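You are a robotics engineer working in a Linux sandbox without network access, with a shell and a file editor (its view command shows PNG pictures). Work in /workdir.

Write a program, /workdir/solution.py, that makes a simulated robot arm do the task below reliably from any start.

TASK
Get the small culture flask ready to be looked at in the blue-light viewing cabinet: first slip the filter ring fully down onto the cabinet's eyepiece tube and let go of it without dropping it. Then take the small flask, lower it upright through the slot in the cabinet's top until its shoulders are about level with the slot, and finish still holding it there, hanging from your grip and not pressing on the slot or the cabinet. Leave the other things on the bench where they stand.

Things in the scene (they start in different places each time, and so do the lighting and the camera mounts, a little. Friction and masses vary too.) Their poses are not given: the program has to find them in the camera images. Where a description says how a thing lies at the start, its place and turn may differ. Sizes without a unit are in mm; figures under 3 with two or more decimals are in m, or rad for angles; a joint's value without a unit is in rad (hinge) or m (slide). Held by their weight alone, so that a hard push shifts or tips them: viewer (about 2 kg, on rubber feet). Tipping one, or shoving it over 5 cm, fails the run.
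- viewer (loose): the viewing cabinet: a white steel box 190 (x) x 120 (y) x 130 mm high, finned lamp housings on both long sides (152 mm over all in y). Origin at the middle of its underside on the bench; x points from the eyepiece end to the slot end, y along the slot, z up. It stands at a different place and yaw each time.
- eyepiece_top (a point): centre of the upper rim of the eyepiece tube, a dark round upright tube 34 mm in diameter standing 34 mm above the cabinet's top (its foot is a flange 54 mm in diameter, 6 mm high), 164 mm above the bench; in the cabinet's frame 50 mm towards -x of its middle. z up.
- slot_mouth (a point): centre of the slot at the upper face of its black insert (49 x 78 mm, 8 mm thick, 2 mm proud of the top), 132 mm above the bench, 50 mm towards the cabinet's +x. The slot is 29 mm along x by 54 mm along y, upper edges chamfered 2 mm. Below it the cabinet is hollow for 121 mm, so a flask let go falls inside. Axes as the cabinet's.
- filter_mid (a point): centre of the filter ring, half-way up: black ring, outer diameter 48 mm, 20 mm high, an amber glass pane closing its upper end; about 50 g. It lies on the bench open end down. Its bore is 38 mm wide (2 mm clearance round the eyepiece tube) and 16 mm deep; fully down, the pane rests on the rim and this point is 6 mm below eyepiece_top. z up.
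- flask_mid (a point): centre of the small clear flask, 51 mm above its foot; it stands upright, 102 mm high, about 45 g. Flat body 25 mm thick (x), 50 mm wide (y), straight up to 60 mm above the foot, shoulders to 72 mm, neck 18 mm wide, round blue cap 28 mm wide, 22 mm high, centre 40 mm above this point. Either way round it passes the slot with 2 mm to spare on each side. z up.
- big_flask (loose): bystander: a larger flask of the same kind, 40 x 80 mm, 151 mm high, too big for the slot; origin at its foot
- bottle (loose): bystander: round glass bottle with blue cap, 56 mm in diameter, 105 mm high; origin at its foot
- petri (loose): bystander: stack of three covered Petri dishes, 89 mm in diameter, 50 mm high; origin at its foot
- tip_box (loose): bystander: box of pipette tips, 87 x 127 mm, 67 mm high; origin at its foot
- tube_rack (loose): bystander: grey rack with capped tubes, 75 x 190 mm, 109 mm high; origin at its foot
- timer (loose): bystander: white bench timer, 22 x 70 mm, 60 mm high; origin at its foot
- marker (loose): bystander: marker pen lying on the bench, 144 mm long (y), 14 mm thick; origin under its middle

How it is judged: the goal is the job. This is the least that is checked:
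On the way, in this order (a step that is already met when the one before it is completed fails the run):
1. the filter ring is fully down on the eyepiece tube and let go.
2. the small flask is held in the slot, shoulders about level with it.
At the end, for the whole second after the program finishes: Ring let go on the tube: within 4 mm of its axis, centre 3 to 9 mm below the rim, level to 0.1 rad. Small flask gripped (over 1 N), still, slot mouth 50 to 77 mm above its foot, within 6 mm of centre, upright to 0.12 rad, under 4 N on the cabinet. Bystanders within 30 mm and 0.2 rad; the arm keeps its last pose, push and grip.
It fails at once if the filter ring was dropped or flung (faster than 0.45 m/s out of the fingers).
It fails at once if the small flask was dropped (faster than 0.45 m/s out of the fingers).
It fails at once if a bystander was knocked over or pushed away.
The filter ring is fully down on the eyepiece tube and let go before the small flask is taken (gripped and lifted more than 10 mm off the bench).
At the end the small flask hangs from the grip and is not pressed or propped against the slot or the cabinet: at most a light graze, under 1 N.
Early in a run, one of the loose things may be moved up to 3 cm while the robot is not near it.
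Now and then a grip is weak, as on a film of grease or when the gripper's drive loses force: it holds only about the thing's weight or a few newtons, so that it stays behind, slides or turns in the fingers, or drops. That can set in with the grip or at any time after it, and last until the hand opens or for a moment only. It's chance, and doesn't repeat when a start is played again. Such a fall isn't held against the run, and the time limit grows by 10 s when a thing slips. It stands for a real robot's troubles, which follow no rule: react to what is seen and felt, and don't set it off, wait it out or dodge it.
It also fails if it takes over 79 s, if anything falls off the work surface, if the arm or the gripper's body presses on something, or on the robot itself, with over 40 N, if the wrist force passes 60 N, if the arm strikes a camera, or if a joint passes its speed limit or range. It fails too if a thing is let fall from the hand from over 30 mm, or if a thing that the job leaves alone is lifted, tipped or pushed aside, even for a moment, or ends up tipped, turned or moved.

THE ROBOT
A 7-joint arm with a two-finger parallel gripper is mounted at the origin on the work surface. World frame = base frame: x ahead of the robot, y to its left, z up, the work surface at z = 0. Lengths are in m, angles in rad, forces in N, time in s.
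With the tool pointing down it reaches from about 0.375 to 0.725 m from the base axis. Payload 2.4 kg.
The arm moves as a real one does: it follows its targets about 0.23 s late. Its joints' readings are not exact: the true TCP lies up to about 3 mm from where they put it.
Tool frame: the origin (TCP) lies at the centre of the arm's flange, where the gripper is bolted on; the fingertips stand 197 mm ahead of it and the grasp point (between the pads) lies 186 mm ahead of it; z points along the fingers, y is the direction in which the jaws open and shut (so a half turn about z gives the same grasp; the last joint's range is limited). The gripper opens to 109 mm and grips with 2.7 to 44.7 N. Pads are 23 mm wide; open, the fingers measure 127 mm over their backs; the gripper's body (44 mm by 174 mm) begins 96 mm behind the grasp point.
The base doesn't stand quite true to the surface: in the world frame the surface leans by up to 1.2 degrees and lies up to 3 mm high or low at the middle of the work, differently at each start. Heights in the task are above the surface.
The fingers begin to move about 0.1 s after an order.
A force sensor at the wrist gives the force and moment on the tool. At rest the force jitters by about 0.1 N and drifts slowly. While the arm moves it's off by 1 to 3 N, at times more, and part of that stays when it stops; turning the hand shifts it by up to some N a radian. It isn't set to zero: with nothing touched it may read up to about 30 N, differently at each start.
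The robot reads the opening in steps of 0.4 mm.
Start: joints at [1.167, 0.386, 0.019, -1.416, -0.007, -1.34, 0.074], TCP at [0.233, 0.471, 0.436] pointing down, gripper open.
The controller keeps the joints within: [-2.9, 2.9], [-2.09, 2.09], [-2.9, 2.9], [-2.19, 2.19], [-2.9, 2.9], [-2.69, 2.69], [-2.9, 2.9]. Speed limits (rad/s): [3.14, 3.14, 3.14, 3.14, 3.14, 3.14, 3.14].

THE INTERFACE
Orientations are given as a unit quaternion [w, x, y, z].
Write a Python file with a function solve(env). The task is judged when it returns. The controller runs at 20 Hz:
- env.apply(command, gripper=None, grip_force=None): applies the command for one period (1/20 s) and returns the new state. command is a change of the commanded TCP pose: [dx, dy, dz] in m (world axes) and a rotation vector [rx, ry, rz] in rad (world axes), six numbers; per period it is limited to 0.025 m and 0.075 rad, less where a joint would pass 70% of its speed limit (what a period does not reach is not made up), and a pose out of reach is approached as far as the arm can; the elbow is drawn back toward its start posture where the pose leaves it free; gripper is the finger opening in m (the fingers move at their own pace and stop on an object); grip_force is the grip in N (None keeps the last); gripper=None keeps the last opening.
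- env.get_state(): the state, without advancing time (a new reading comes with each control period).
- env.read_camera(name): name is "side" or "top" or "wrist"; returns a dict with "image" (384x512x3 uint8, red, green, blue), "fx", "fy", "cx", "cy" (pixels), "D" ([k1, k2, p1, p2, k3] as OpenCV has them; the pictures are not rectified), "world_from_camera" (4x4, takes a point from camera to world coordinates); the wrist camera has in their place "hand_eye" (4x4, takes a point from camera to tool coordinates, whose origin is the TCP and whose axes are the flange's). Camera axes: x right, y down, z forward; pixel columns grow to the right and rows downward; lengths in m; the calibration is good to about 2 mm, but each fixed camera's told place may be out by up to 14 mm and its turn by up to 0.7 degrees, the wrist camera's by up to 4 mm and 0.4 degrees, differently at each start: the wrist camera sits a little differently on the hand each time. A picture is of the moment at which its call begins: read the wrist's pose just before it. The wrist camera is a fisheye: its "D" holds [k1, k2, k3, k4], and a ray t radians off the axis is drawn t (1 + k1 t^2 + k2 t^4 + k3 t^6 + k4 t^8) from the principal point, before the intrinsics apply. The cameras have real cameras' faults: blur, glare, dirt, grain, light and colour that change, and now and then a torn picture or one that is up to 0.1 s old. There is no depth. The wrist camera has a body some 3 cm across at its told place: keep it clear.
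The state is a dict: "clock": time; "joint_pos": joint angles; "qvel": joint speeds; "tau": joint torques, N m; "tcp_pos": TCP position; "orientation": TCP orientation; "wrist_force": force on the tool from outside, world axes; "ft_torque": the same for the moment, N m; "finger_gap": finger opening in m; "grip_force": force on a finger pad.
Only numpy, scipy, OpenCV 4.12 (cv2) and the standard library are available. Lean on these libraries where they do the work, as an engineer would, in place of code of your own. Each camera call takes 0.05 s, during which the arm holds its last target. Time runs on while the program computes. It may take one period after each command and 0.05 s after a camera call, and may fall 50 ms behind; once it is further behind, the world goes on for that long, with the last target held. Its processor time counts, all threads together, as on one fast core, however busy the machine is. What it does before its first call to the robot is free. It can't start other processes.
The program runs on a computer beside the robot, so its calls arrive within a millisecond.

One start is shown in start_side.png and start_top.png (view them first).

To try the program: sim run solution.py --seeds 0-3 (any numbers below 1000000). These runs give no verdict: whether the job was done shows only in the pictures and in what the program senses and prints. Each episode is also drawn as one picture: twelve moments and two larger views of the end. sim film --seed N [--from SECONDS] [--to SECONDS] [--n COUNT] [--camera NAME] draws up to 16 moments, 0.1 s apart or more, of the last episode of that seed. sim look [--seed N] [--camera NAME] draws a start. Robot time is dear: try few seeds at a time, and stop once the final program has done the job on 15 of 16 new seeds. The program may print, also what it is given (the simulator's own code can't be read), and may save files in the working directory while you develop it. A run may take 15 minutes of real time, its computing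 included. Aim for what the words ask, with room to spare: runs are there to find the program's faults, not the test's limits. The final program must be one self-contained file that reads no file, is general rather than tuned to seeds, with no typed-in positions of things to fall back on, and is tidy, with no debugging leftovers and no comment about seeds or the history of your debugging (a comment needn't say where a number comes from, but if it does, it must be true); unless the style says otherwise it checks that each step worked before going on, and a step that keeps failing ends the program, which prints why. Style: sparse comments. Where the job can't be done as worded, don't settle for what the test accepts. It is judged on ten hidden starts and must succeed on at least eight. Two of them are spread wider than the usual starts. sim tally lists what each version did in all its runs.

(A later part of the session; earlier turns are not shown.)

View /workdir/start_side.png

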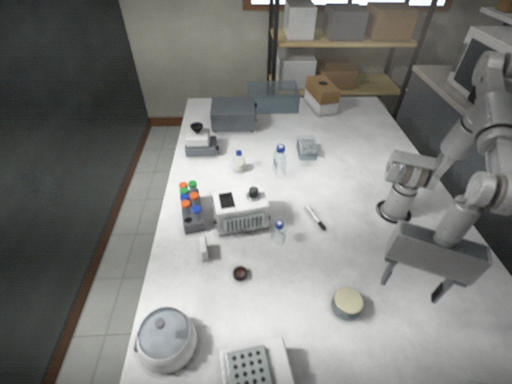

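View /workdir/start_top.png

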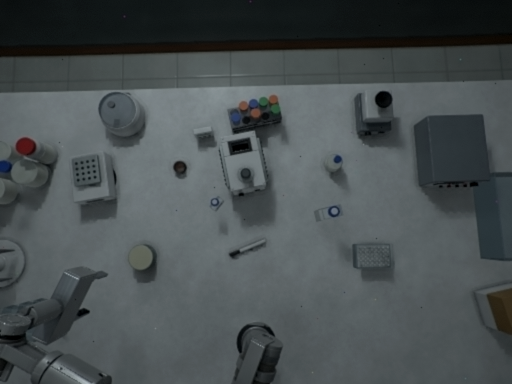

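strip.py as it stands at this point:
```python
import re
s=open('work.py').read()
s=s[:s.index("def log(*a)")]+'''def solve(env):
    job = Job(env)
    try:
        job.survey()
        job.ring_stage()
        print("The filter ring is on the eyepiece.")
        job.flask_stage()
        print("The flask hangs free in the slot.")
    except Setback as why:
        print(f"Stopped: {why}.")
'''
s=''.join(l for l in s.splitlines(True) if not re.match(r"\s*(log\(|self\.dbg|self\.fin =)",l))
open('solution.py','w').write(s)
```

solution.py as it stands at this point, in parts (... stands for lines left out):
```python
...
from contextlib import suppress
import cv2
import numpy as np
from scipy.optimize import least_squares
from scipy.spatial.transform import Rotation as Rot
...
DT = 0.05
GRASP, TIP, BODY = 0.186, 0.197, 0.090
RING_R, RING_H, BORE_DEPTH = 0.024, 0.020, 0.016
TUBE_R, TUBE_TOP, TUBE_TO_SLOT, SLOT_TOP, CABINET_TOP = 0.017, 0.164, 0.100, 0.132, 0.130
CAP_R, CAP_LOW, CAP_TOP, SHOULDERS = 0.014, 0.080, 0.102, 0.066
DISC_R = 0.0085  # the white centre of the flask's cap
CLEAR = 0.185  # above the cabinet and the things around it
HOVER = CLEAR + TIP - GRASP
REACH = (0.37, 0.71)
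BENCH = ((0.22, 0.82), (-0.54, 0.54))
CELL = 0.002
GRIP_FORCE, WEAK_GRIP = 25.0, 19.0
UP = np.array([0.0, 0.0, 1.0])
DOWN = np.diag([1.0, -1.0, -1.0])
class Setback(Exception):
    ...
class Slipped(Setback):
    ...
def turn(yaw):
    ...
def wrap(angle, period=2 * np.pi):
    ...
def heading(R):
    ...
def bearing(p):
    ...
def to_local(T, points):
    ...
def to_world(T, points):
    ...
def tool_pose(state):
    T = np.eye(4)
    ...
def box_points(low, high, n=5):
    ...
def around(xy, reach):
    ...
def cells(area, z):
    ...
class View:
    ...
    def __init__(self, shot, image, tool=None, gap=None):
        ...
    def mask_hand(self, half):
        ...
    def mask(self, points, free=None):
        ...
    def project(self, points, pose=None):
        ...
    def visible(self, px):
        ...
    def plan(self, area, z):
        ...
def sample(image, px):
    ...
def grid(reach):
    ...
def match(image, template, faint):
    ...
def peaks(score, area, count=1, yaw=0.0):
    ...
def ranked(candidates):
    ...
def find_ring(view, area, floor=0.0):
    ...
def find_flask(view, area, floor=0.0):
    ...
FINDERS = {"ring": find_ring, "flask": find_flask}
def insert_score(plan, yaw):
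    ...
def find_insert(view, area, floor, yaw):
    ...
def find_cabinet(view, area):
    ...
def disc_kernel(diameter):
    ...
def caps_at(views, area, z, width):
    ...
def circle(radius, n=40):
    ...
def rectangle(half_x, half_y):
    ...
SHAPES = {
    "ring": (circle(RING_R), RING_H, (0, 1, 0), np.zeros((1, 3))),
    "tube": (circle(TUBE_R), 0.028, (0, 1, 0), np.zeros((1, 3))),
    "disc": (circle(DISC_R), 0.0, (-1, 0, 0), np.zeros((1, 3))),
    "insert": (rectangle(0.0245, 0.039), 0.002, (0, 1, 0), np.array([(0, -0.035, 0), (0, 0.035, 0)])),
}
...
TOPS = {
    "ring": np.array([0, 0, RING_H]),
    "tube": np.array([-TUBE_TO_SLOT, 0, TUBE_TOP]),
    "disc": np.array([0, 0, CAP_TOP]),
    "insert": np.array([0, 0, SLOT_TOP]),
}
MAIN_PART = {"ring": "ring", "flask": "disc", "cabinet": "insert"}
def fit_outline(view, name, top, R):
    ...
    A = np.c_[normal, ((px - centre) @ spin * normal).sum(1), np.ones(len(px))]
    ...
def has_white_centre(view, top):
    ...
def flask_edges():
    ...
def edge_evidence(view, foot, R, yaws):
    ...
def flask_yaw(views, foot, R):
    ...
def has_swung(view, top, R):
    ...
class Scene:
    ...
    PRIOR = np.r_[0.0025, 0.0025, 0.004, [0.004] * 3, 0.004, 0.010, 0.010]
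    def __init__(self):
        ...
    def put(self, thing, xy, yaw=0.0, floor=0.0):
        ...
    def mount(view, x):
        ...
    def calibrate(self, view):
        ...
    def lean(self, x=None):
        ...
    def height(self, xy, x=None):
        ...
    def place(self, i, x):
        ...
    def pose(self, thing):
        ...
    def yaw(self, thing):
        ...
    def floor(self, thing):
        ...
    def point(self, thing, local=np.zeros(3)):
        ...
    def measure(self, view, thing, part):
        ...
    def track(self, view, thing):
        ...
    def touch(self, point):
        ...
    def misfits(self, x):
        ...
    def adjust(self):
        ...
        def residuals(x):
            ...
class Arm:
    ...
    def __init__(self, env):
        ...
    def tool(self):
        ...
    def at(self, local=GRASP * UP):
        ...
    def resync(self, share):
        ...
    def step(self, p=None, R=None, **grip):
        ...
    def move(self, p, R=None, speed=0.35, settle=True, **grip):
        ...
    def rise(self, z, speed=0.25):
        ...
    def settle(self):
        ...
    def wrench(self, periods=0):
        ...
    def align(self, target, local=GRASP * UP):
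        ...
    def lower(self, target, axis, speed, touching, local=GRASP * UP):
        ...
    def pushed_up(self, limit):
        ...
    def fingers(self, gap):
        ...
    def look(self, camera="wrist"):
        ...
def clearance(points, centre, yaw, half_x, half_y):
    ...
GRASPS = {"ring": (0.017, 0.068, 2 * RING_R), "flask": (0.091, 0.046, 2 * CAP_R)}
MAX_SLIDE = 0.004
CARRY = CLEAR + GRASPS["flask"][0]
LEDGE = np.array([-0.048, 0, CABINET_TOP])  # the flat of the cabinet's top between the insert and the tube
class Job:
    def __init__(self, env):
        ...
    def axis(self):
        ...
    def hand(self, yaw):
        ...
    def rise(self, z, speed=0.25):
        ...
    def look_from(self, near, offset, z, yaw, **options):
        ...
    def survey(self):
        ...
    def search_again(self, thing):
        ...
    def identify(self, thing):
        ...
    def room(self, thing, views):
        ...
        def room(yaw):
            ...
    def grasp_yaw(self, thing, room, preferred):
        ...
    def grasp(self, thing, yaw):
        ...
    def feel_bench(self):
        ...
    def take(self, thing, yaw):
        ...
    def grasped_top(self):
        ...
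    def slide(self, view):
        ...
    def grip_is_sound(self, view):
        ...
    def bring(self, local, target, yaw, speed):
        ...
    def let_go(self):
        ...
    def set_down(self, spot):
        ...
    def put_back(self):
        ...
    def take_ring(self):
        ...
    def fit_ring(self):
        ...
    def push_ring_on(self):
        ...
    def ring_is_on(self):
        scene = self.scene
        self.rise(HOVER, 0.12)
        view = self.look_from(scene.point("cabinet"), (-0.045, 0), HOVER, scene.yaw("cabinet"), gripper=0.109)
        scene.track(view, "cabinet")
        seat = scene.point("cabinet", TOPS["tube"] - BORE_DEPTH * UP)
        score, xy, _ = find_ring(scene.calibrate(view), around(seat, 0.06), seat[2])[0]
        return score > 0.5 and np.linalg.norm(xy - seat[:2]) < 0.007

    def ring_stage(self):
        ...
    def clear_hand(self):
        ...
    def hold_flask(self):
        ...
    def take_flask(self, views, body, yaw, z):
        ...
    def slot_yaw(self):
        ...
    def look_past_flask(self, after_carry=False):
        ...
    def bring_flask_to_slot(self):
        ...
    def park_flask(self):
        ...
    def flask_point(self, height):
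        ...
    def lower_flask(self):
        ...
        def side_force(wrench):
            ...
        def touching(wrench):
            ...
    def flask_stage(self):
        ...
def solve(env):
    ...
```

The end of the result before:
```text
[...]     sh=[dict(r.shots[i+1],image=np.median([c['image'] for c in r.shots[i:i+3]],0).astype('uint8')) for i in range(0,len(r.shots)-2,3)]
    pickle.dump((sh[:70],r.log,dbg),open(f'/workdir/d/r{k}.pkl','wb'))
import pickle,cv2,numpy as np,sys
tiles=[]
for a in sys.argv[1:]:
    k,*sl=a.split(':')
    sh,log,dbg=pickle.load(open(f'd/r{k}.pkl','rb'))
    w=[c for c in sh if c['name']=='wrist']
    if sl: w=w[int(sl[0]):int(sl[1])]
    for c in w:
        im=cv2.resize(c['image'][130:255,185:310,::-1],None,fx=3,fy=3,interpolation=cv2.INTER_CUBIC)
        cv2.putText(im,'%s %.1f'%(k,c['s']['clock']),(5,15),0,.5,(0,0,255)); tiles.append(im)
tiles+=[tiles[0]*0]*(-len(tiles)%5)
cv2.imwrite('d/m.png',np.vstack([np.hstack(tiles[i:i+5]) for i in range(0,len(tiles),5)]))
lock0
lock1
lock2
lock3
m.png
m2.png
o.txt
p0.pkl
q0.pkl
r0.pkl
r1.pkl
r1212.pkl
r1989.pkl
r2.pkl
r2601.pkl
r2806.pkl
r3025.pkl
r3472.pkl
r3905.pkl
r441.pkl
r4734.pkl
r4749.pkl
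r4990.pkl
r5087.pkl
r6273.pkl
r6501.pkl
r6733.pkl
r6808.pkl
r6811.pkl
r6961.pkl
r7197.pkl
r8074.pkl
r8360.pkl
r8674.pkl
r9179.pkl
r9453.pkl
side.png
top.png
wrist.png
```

```bash
cd /workdir && cat > bare.py <<'E'
import pickle,glob,numpy as np
G={'__name__':'s'}; exec(open('solution.py').read(),G)
for f in sorted(glob.glob('d/r????.pkl')+glob.glob('d/r???.pkl')):
    sh,log,_=pickle.load(open(f,'rb'))
    rel=[s for s,c,k in log if k.get('gripper')==0.068 and s['grip_force']>5 and s['tcp_pos'][2]>0.3]
    if not rel: continue
    s=rel[0]; p=G['to_world'](G['tool_pose'](s),np.array([0,0,.186])); t0=s['clock']
    out=[]
    for c in sh:
        if c['name']!='wrist' or not t0-6<c['s']['clock']<t0+3: continue
        v=G['View'](c,c['image'],G['tool_pose'](c['s']),c['s']['finger_gap'])
        area=G['around'](p,0.06); plan,free=v.plan(area,p[2]+.003)
        r=np.hypot(*G['grid'](0.036))
        dark=G['match'](plan[...,1],0.2*(r<0.018)-(r<.024),0.1); amber=G['match'](plan[...,0]-plan[...,2],r<0.02,0.03)
        sc=(0.6*dark+0.4*amber)[25:36,25:36]; i=np.unravel_index(sc.argmax(),sc.shape)
        out.append('%+.1f: %.2f (d %.2f a %.2f)'%(c['s']['clock']-t0,sc.max(),dark[25:36,25:36][i],amber[25:36,25:36][i]))
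    print(f,out[:1],out[-1:])
E
python3 bare.py
```

```text
d/r1212.pkl ['-4.4: 0.25 (d 0.80 a -0.57)'] ['+2.1: 0.86 (d 0.80 a 0.95)']
d/r1989.pkl ['-3.8: 0.20 (d 0.78 a -0.68)'] ['+2.1: 0.52 (d 0.60 a 0.42)']
d/r2601.pkl ['-4.8: 0.25 (d 0.69 a -0.42)'] ['+2.4: 0.85 (d 0.81 a 0.92)']
d/r2806.pkl ['-4.7: 0.19 (d 0.68 a -0.54)'] ['+2.0: 0.68 (d 0.58 a 0.84)']
d/r3025.pkl ['-4.4: 0.20 (d 0.70 a -0.56)'] ['+2.1: 0.76 (d 0.68 a 0.89)']
d/r3472.pkl ['-4.1: 0.30 (d 0.65 a -0.22)'] ['+2.0: 0.85 (d 0.79 a 0.94)']
d/r3905.pkl ['-5.0: 0.22 (d 0.72 a -0.52)'] ['+2.3: 0.91 (d 0.88 a 0.95)']
d/r441.pkl ['-4.6: 0.22 (d 0.79 a -0.65)'] ['+2.1: 0.79 (d 0.77 a 0.83)']
d/r4734.pkl ['-5.0: 0.25 (d 0.69 a -0.40)'] ['+2.1: 0.78 (d 0.74 a 0.84)']
d/r4749.pkl ['-4.2: 0.24 (d 0.80 a -0.60)'] ['+2.1: 0.79 (d 0.75 a 0.86)']
d/r4990.pkl ['-4.7: 0.24 (d 0.73 a -0.50)'] ['+2.0: 0.89 (d 0.88 a 0.91)']
d/r5087.pkl ['-4.8: 0.31 (d 0.77 a -0.37)'] ['+2.1: 0.77 (d 0.71 a 0.87)']
d/r6273.pkl ['-4.1: 0.22 (d 0.72 a -0.54)'] ['+2.0: 0.88 (d 0.86 a 0.92)']
d/r6501.pkl ['-4.3: 0.21 (d 0.72 a -0.56)'] ['+2.1: 0.89 (d 0.84 a 0.96)']
d/r6733.pkl ['-4.2: 0.17 (d 0.68 a -0.60)'] ['+2.0: 0.88 (d 0.84 a 0.93)']
d/r6808.pkl ['-4.8: 0.31 (d 0.74 a -0.34)'] ['+2.1: 0.75 (d 0.68 a 0.84)']
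d/r6811.pkl ['-5.3: 0.20 (d 0.61 a -0.43)'] ['+2.1: 0.89 (d 0.84 a 0.96)']
d/r6961.pkl ['-5.3: 0.21 (d 0.67 a -0.48)'] ['+2.0: 0.79 (d 0.73 a 0.87)']
d/r7197.pkl ['-4.8: 0.25 (d 0.72 a -0.47)'] ['+2.1: 0.83 (d 0.75 a 0.94)']
d/r8074.pkl ['-4.0: 0.38 (d 0.55 a 0.12)'] ['+2.1: 0.75 (d 0.69 a 0.83)']
d/r8360.pkl ['-4.6: 0.27 (d 0.73 a -0.42)'] ['+2.1: 0.80 (d 0.73 a 0.90)']
d/r8674.pkl ['-5.7: 0.22 (d 0.76 a -0.61)'] ['+2.1: 0.88 (d 0.84 a 0.95)']
d/r9179.pkl ['-5.0: 0.22 (d 0.70 a -0.49)'] ['+2.1: 0.89 (d 0.85 a 0.95)']
d/r9453.pkl ['-4.0: 0.25 (d 0.71 a -0.43)'] ['+2.1: 0.69 (d 0.63 a 0.77)']
```

```bash
cd /workdir && sed -i 's/return score > 0.5 and np.linalg.norm(xy - seat/return score > 0.4 and np.linalg.norm(xy - seat/' work.py && python3 strip.py && tail -22 solution.py && sim run solution.py --seeds 300-303
```

```text
    def flask_stage(self):
        for tries_left in (2, 1, 0):
            try:
                return self.hold_flask()
            except Setback as why:
                if not tries_left or self.arm.held_gap:
                    raise
                print(f"Trying the flask again: {why}.")
            self.clear_hand()
            self.search_again("flask")


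def solve(env):
    job = Job(env)
    try:
        job.survey()
        job.ring_stage()
        print("The filter ring is on the eyepiece.")
        job.flask_stage()
        print("The flask hangs free in the slot.")
    except Setback as why:
        print(f"Stopped: {why}.")
seed 300: ran (56.36 s, 0.36 s of it while the program computed)
  peaks (forces smoothed over 0.04 s; joint_speed as a share of its limit): {'wrist_N': 8.95, 'joint_speed': 0.49}
  printed:
    The grip on the ring is weak; gripping it again.
    The filter ring is on the eyepiece.
    The flask hangs free in the slot.
seed 301: ran (52.86 s, 0.36 s of it while the program computed)
  peaks (forces smoothed over 0.04 s; joint_speed as a share of its limit): {'wrist_N': 8.21, 'joint_speed': 0.48}
  printed:
    The filter ring is on the eyepiece.
    The flask hangs free in the slot.
seed 302: ran (54.86 s, 0.26 s of it while the program computed)
  peaks (forces smoothed over 0.04 s; joint_speed as a share of its limit): {'wrist_N': 10.16, 'joint_speed': 0.5}
  printed:
    The filter ring is on the eyepiece.
    The grip on the flask is weak; gripping it again.
    The flask hangs free in the slot.
seed 303: ran (51.02 s, 0.27 s of it while the program computed)
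  peaks (forces smoothed over 0.04 s; joint_speed as a share of its limit): {'wrist_N': 7.55, 'joint_speed': 0.47}
  printed:
    The filter ring is on the eyepiece.
    The flask hangs free in the slot.
seed 300 drawn, picture: /workdir/pics/film_39_300.png
seed 301 drawn, picture: /workdir/pics/film_39_301.png
seed 302 drawn, picture: /workdir/pics/film_39_302.png
seed 303 drawn, picture: /workdir/pics/film_39_303.png
4 run
```

View /workdir/pics/film_39_300.png

View /workdir/pics/film_39_302.png

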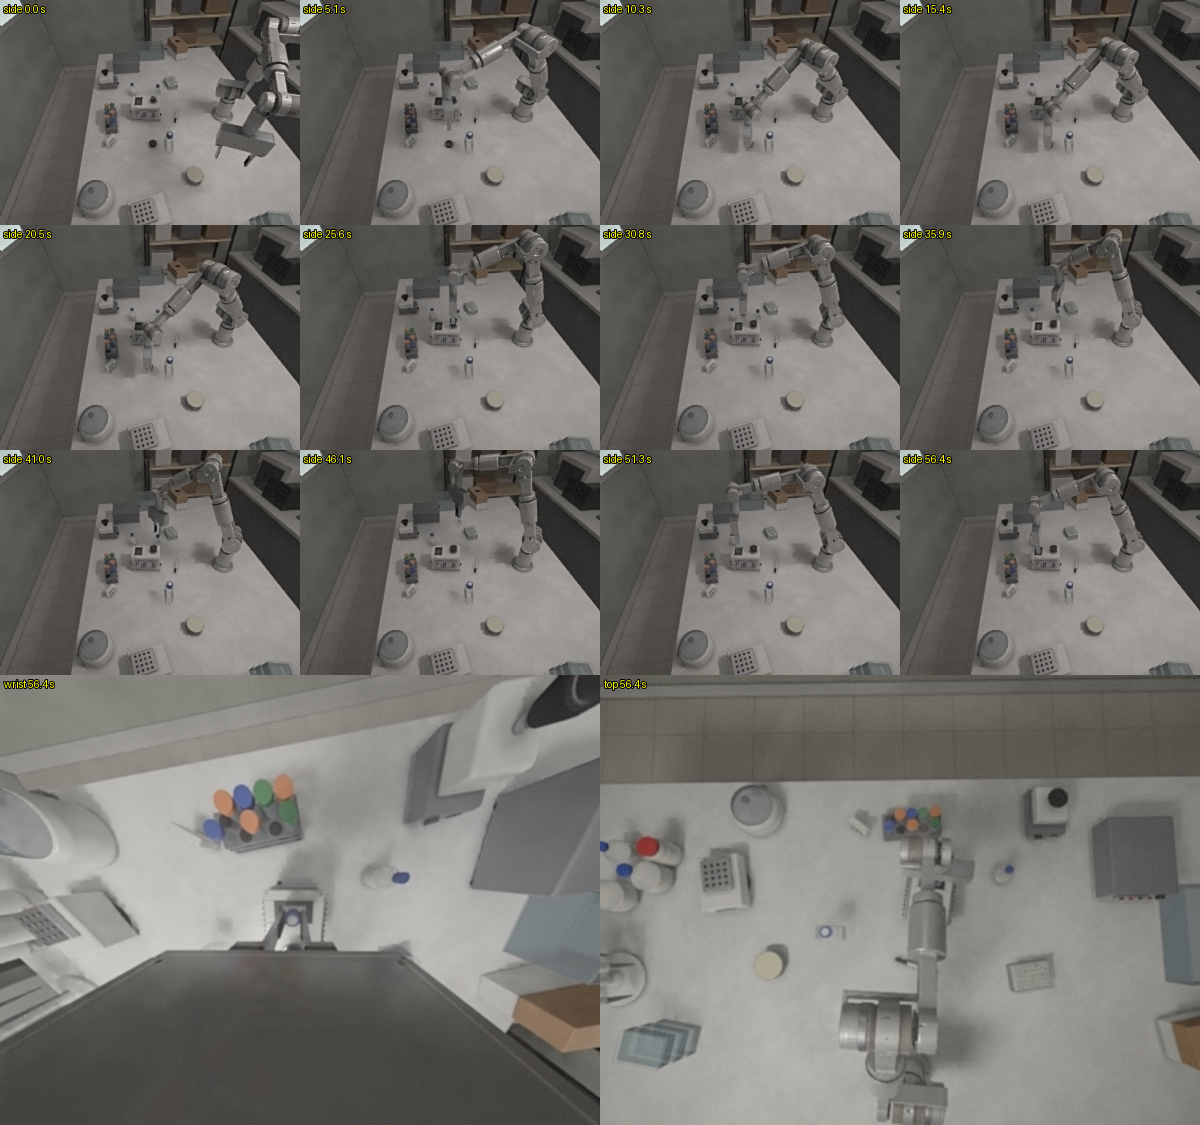

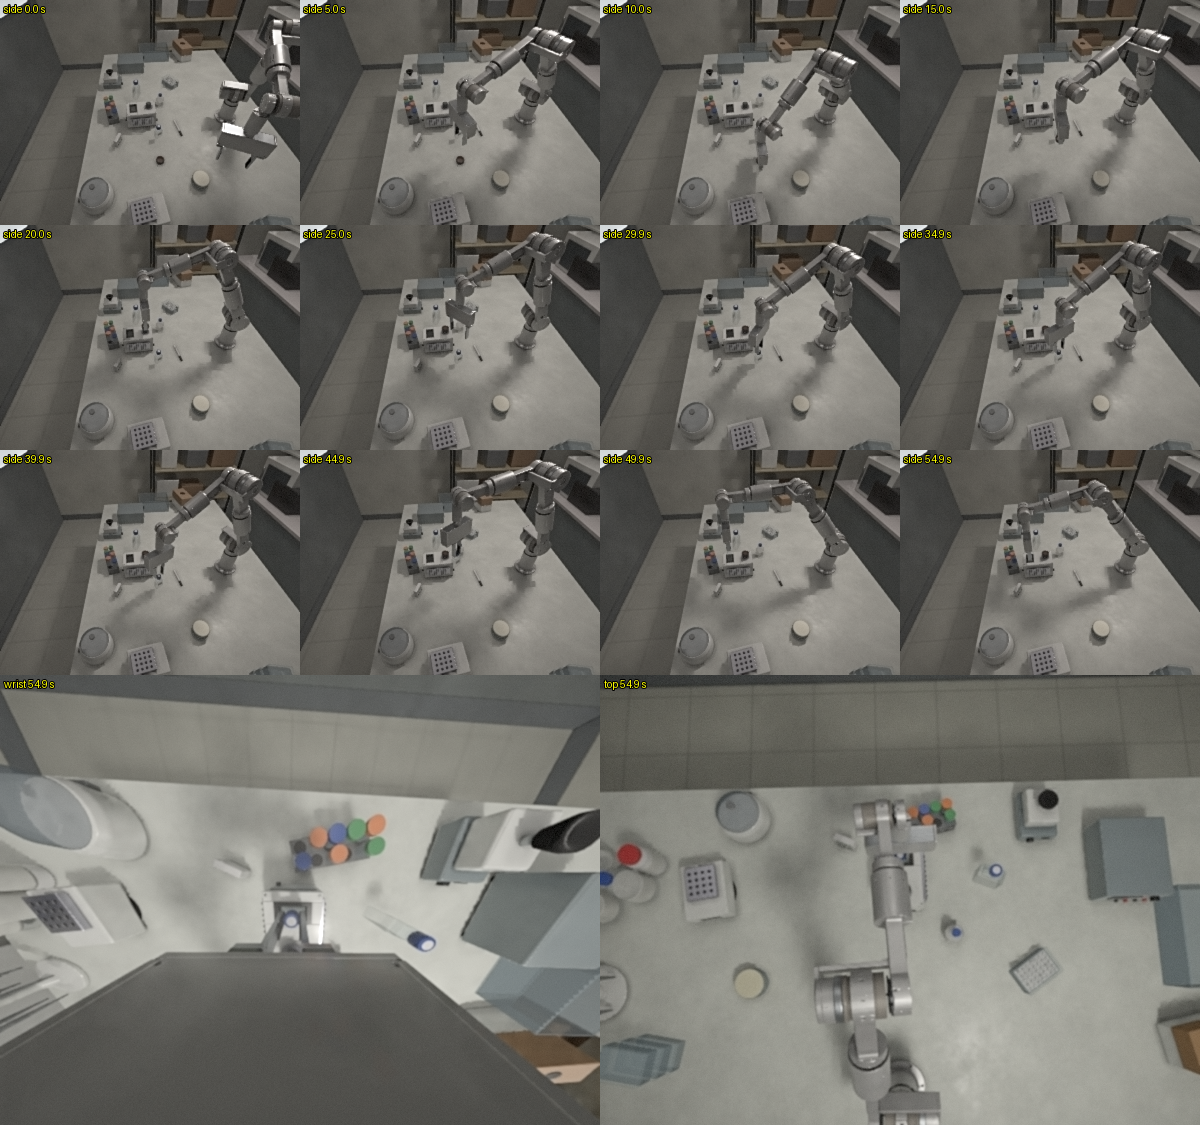

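```bash
cd /workdir && sim run solution.py --seeds 304-309
```

```text
seed 304: ran (49.23 s, 0.38 s of it while the program computed)
  peaks (forces smoothed over 0.04 s; joint_speed as a share of its limit): {'wrist_N': 10.53, 'joint_speed': 0.47}
  printed:
    The filter ring is on the eyepiece.
    The flask hangs free in the slot.
seed 305: ran (58.75 s, 0.5 s of it while the program computed)
  peaks (forces smoothed over 0.04 s; joint_speed as a share of its limit): {'wrist_N': 11.21, 'joint_speed': 0.5}
  printed:
    The filter ring is on the eyepiece.
    The flask hangs free in the slot.
seed 306: ran (50.76 s, 0.41 s of it while the program computed)
  peaks (forces smoothed over 0.04 s; joint_speed as a share of its limit): {'wrist_N': 8.29, 'joint_speed': 0.49}
  printed:
    The filter ring is on the eyepiece.
    The flask hangs free in the slot.
seed 307: ran (85.45 s, 0.3 s of it while the program computed)
  peaks (forces smoothed over 0.04 s; joint_speed as a share of its limit): {'wrist_N': 9.88, 'joint_speed': 0.5}
  printed:
    The grip on the ring is weak; gripping it again.
    The grip on the ring is weak; gripping it again.
    The grip on the ring is weak; gripping it again.
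    Trying the ring again: the grip on the ring stays weak.
    The filter ring is on the eyepiece.
    The flask hangs free in the slot.
seed 308: ran (51.57 s, 0.32 s of it while the program computed)
  peaks (forces smoothed over 0.04 s; joint_speed as a share of its limit): {'wrist_N': 8.03, 'joint_speed': 0.53}
  printed:
    The filter ring is on the eyepiece.
    The flask hangs free in the slot.
seed 309: stopped at 89.00 s: out of time (89.0 s, 0.85 s of it while the program computed)
  peaks (forces smoothed over 0.04 s; joint_speed as a share of its limit): {'wrist_N': 10.11, 'joint_speed': 0.47}
  printed:
    Trying the ring again: the ring does not go onto the tube.
    The filter ring is on the eyepiece.
seed 304 drawn, picture: /workdir/pics/film_45_304.png
seed 305 drawn, picture: /workdir/pics/film_45_305.png
seed 306 drawn, picture: /workdir/pics/film_45_306.png
seed 307 drawn, picture: /workdir/pics/film_45_307.png
seed 308 drawn, picture: /workdir/pics/film_45_308.png
seed 309 drawn, picture: /workdir/pics/film_45_309.png
6 run
```

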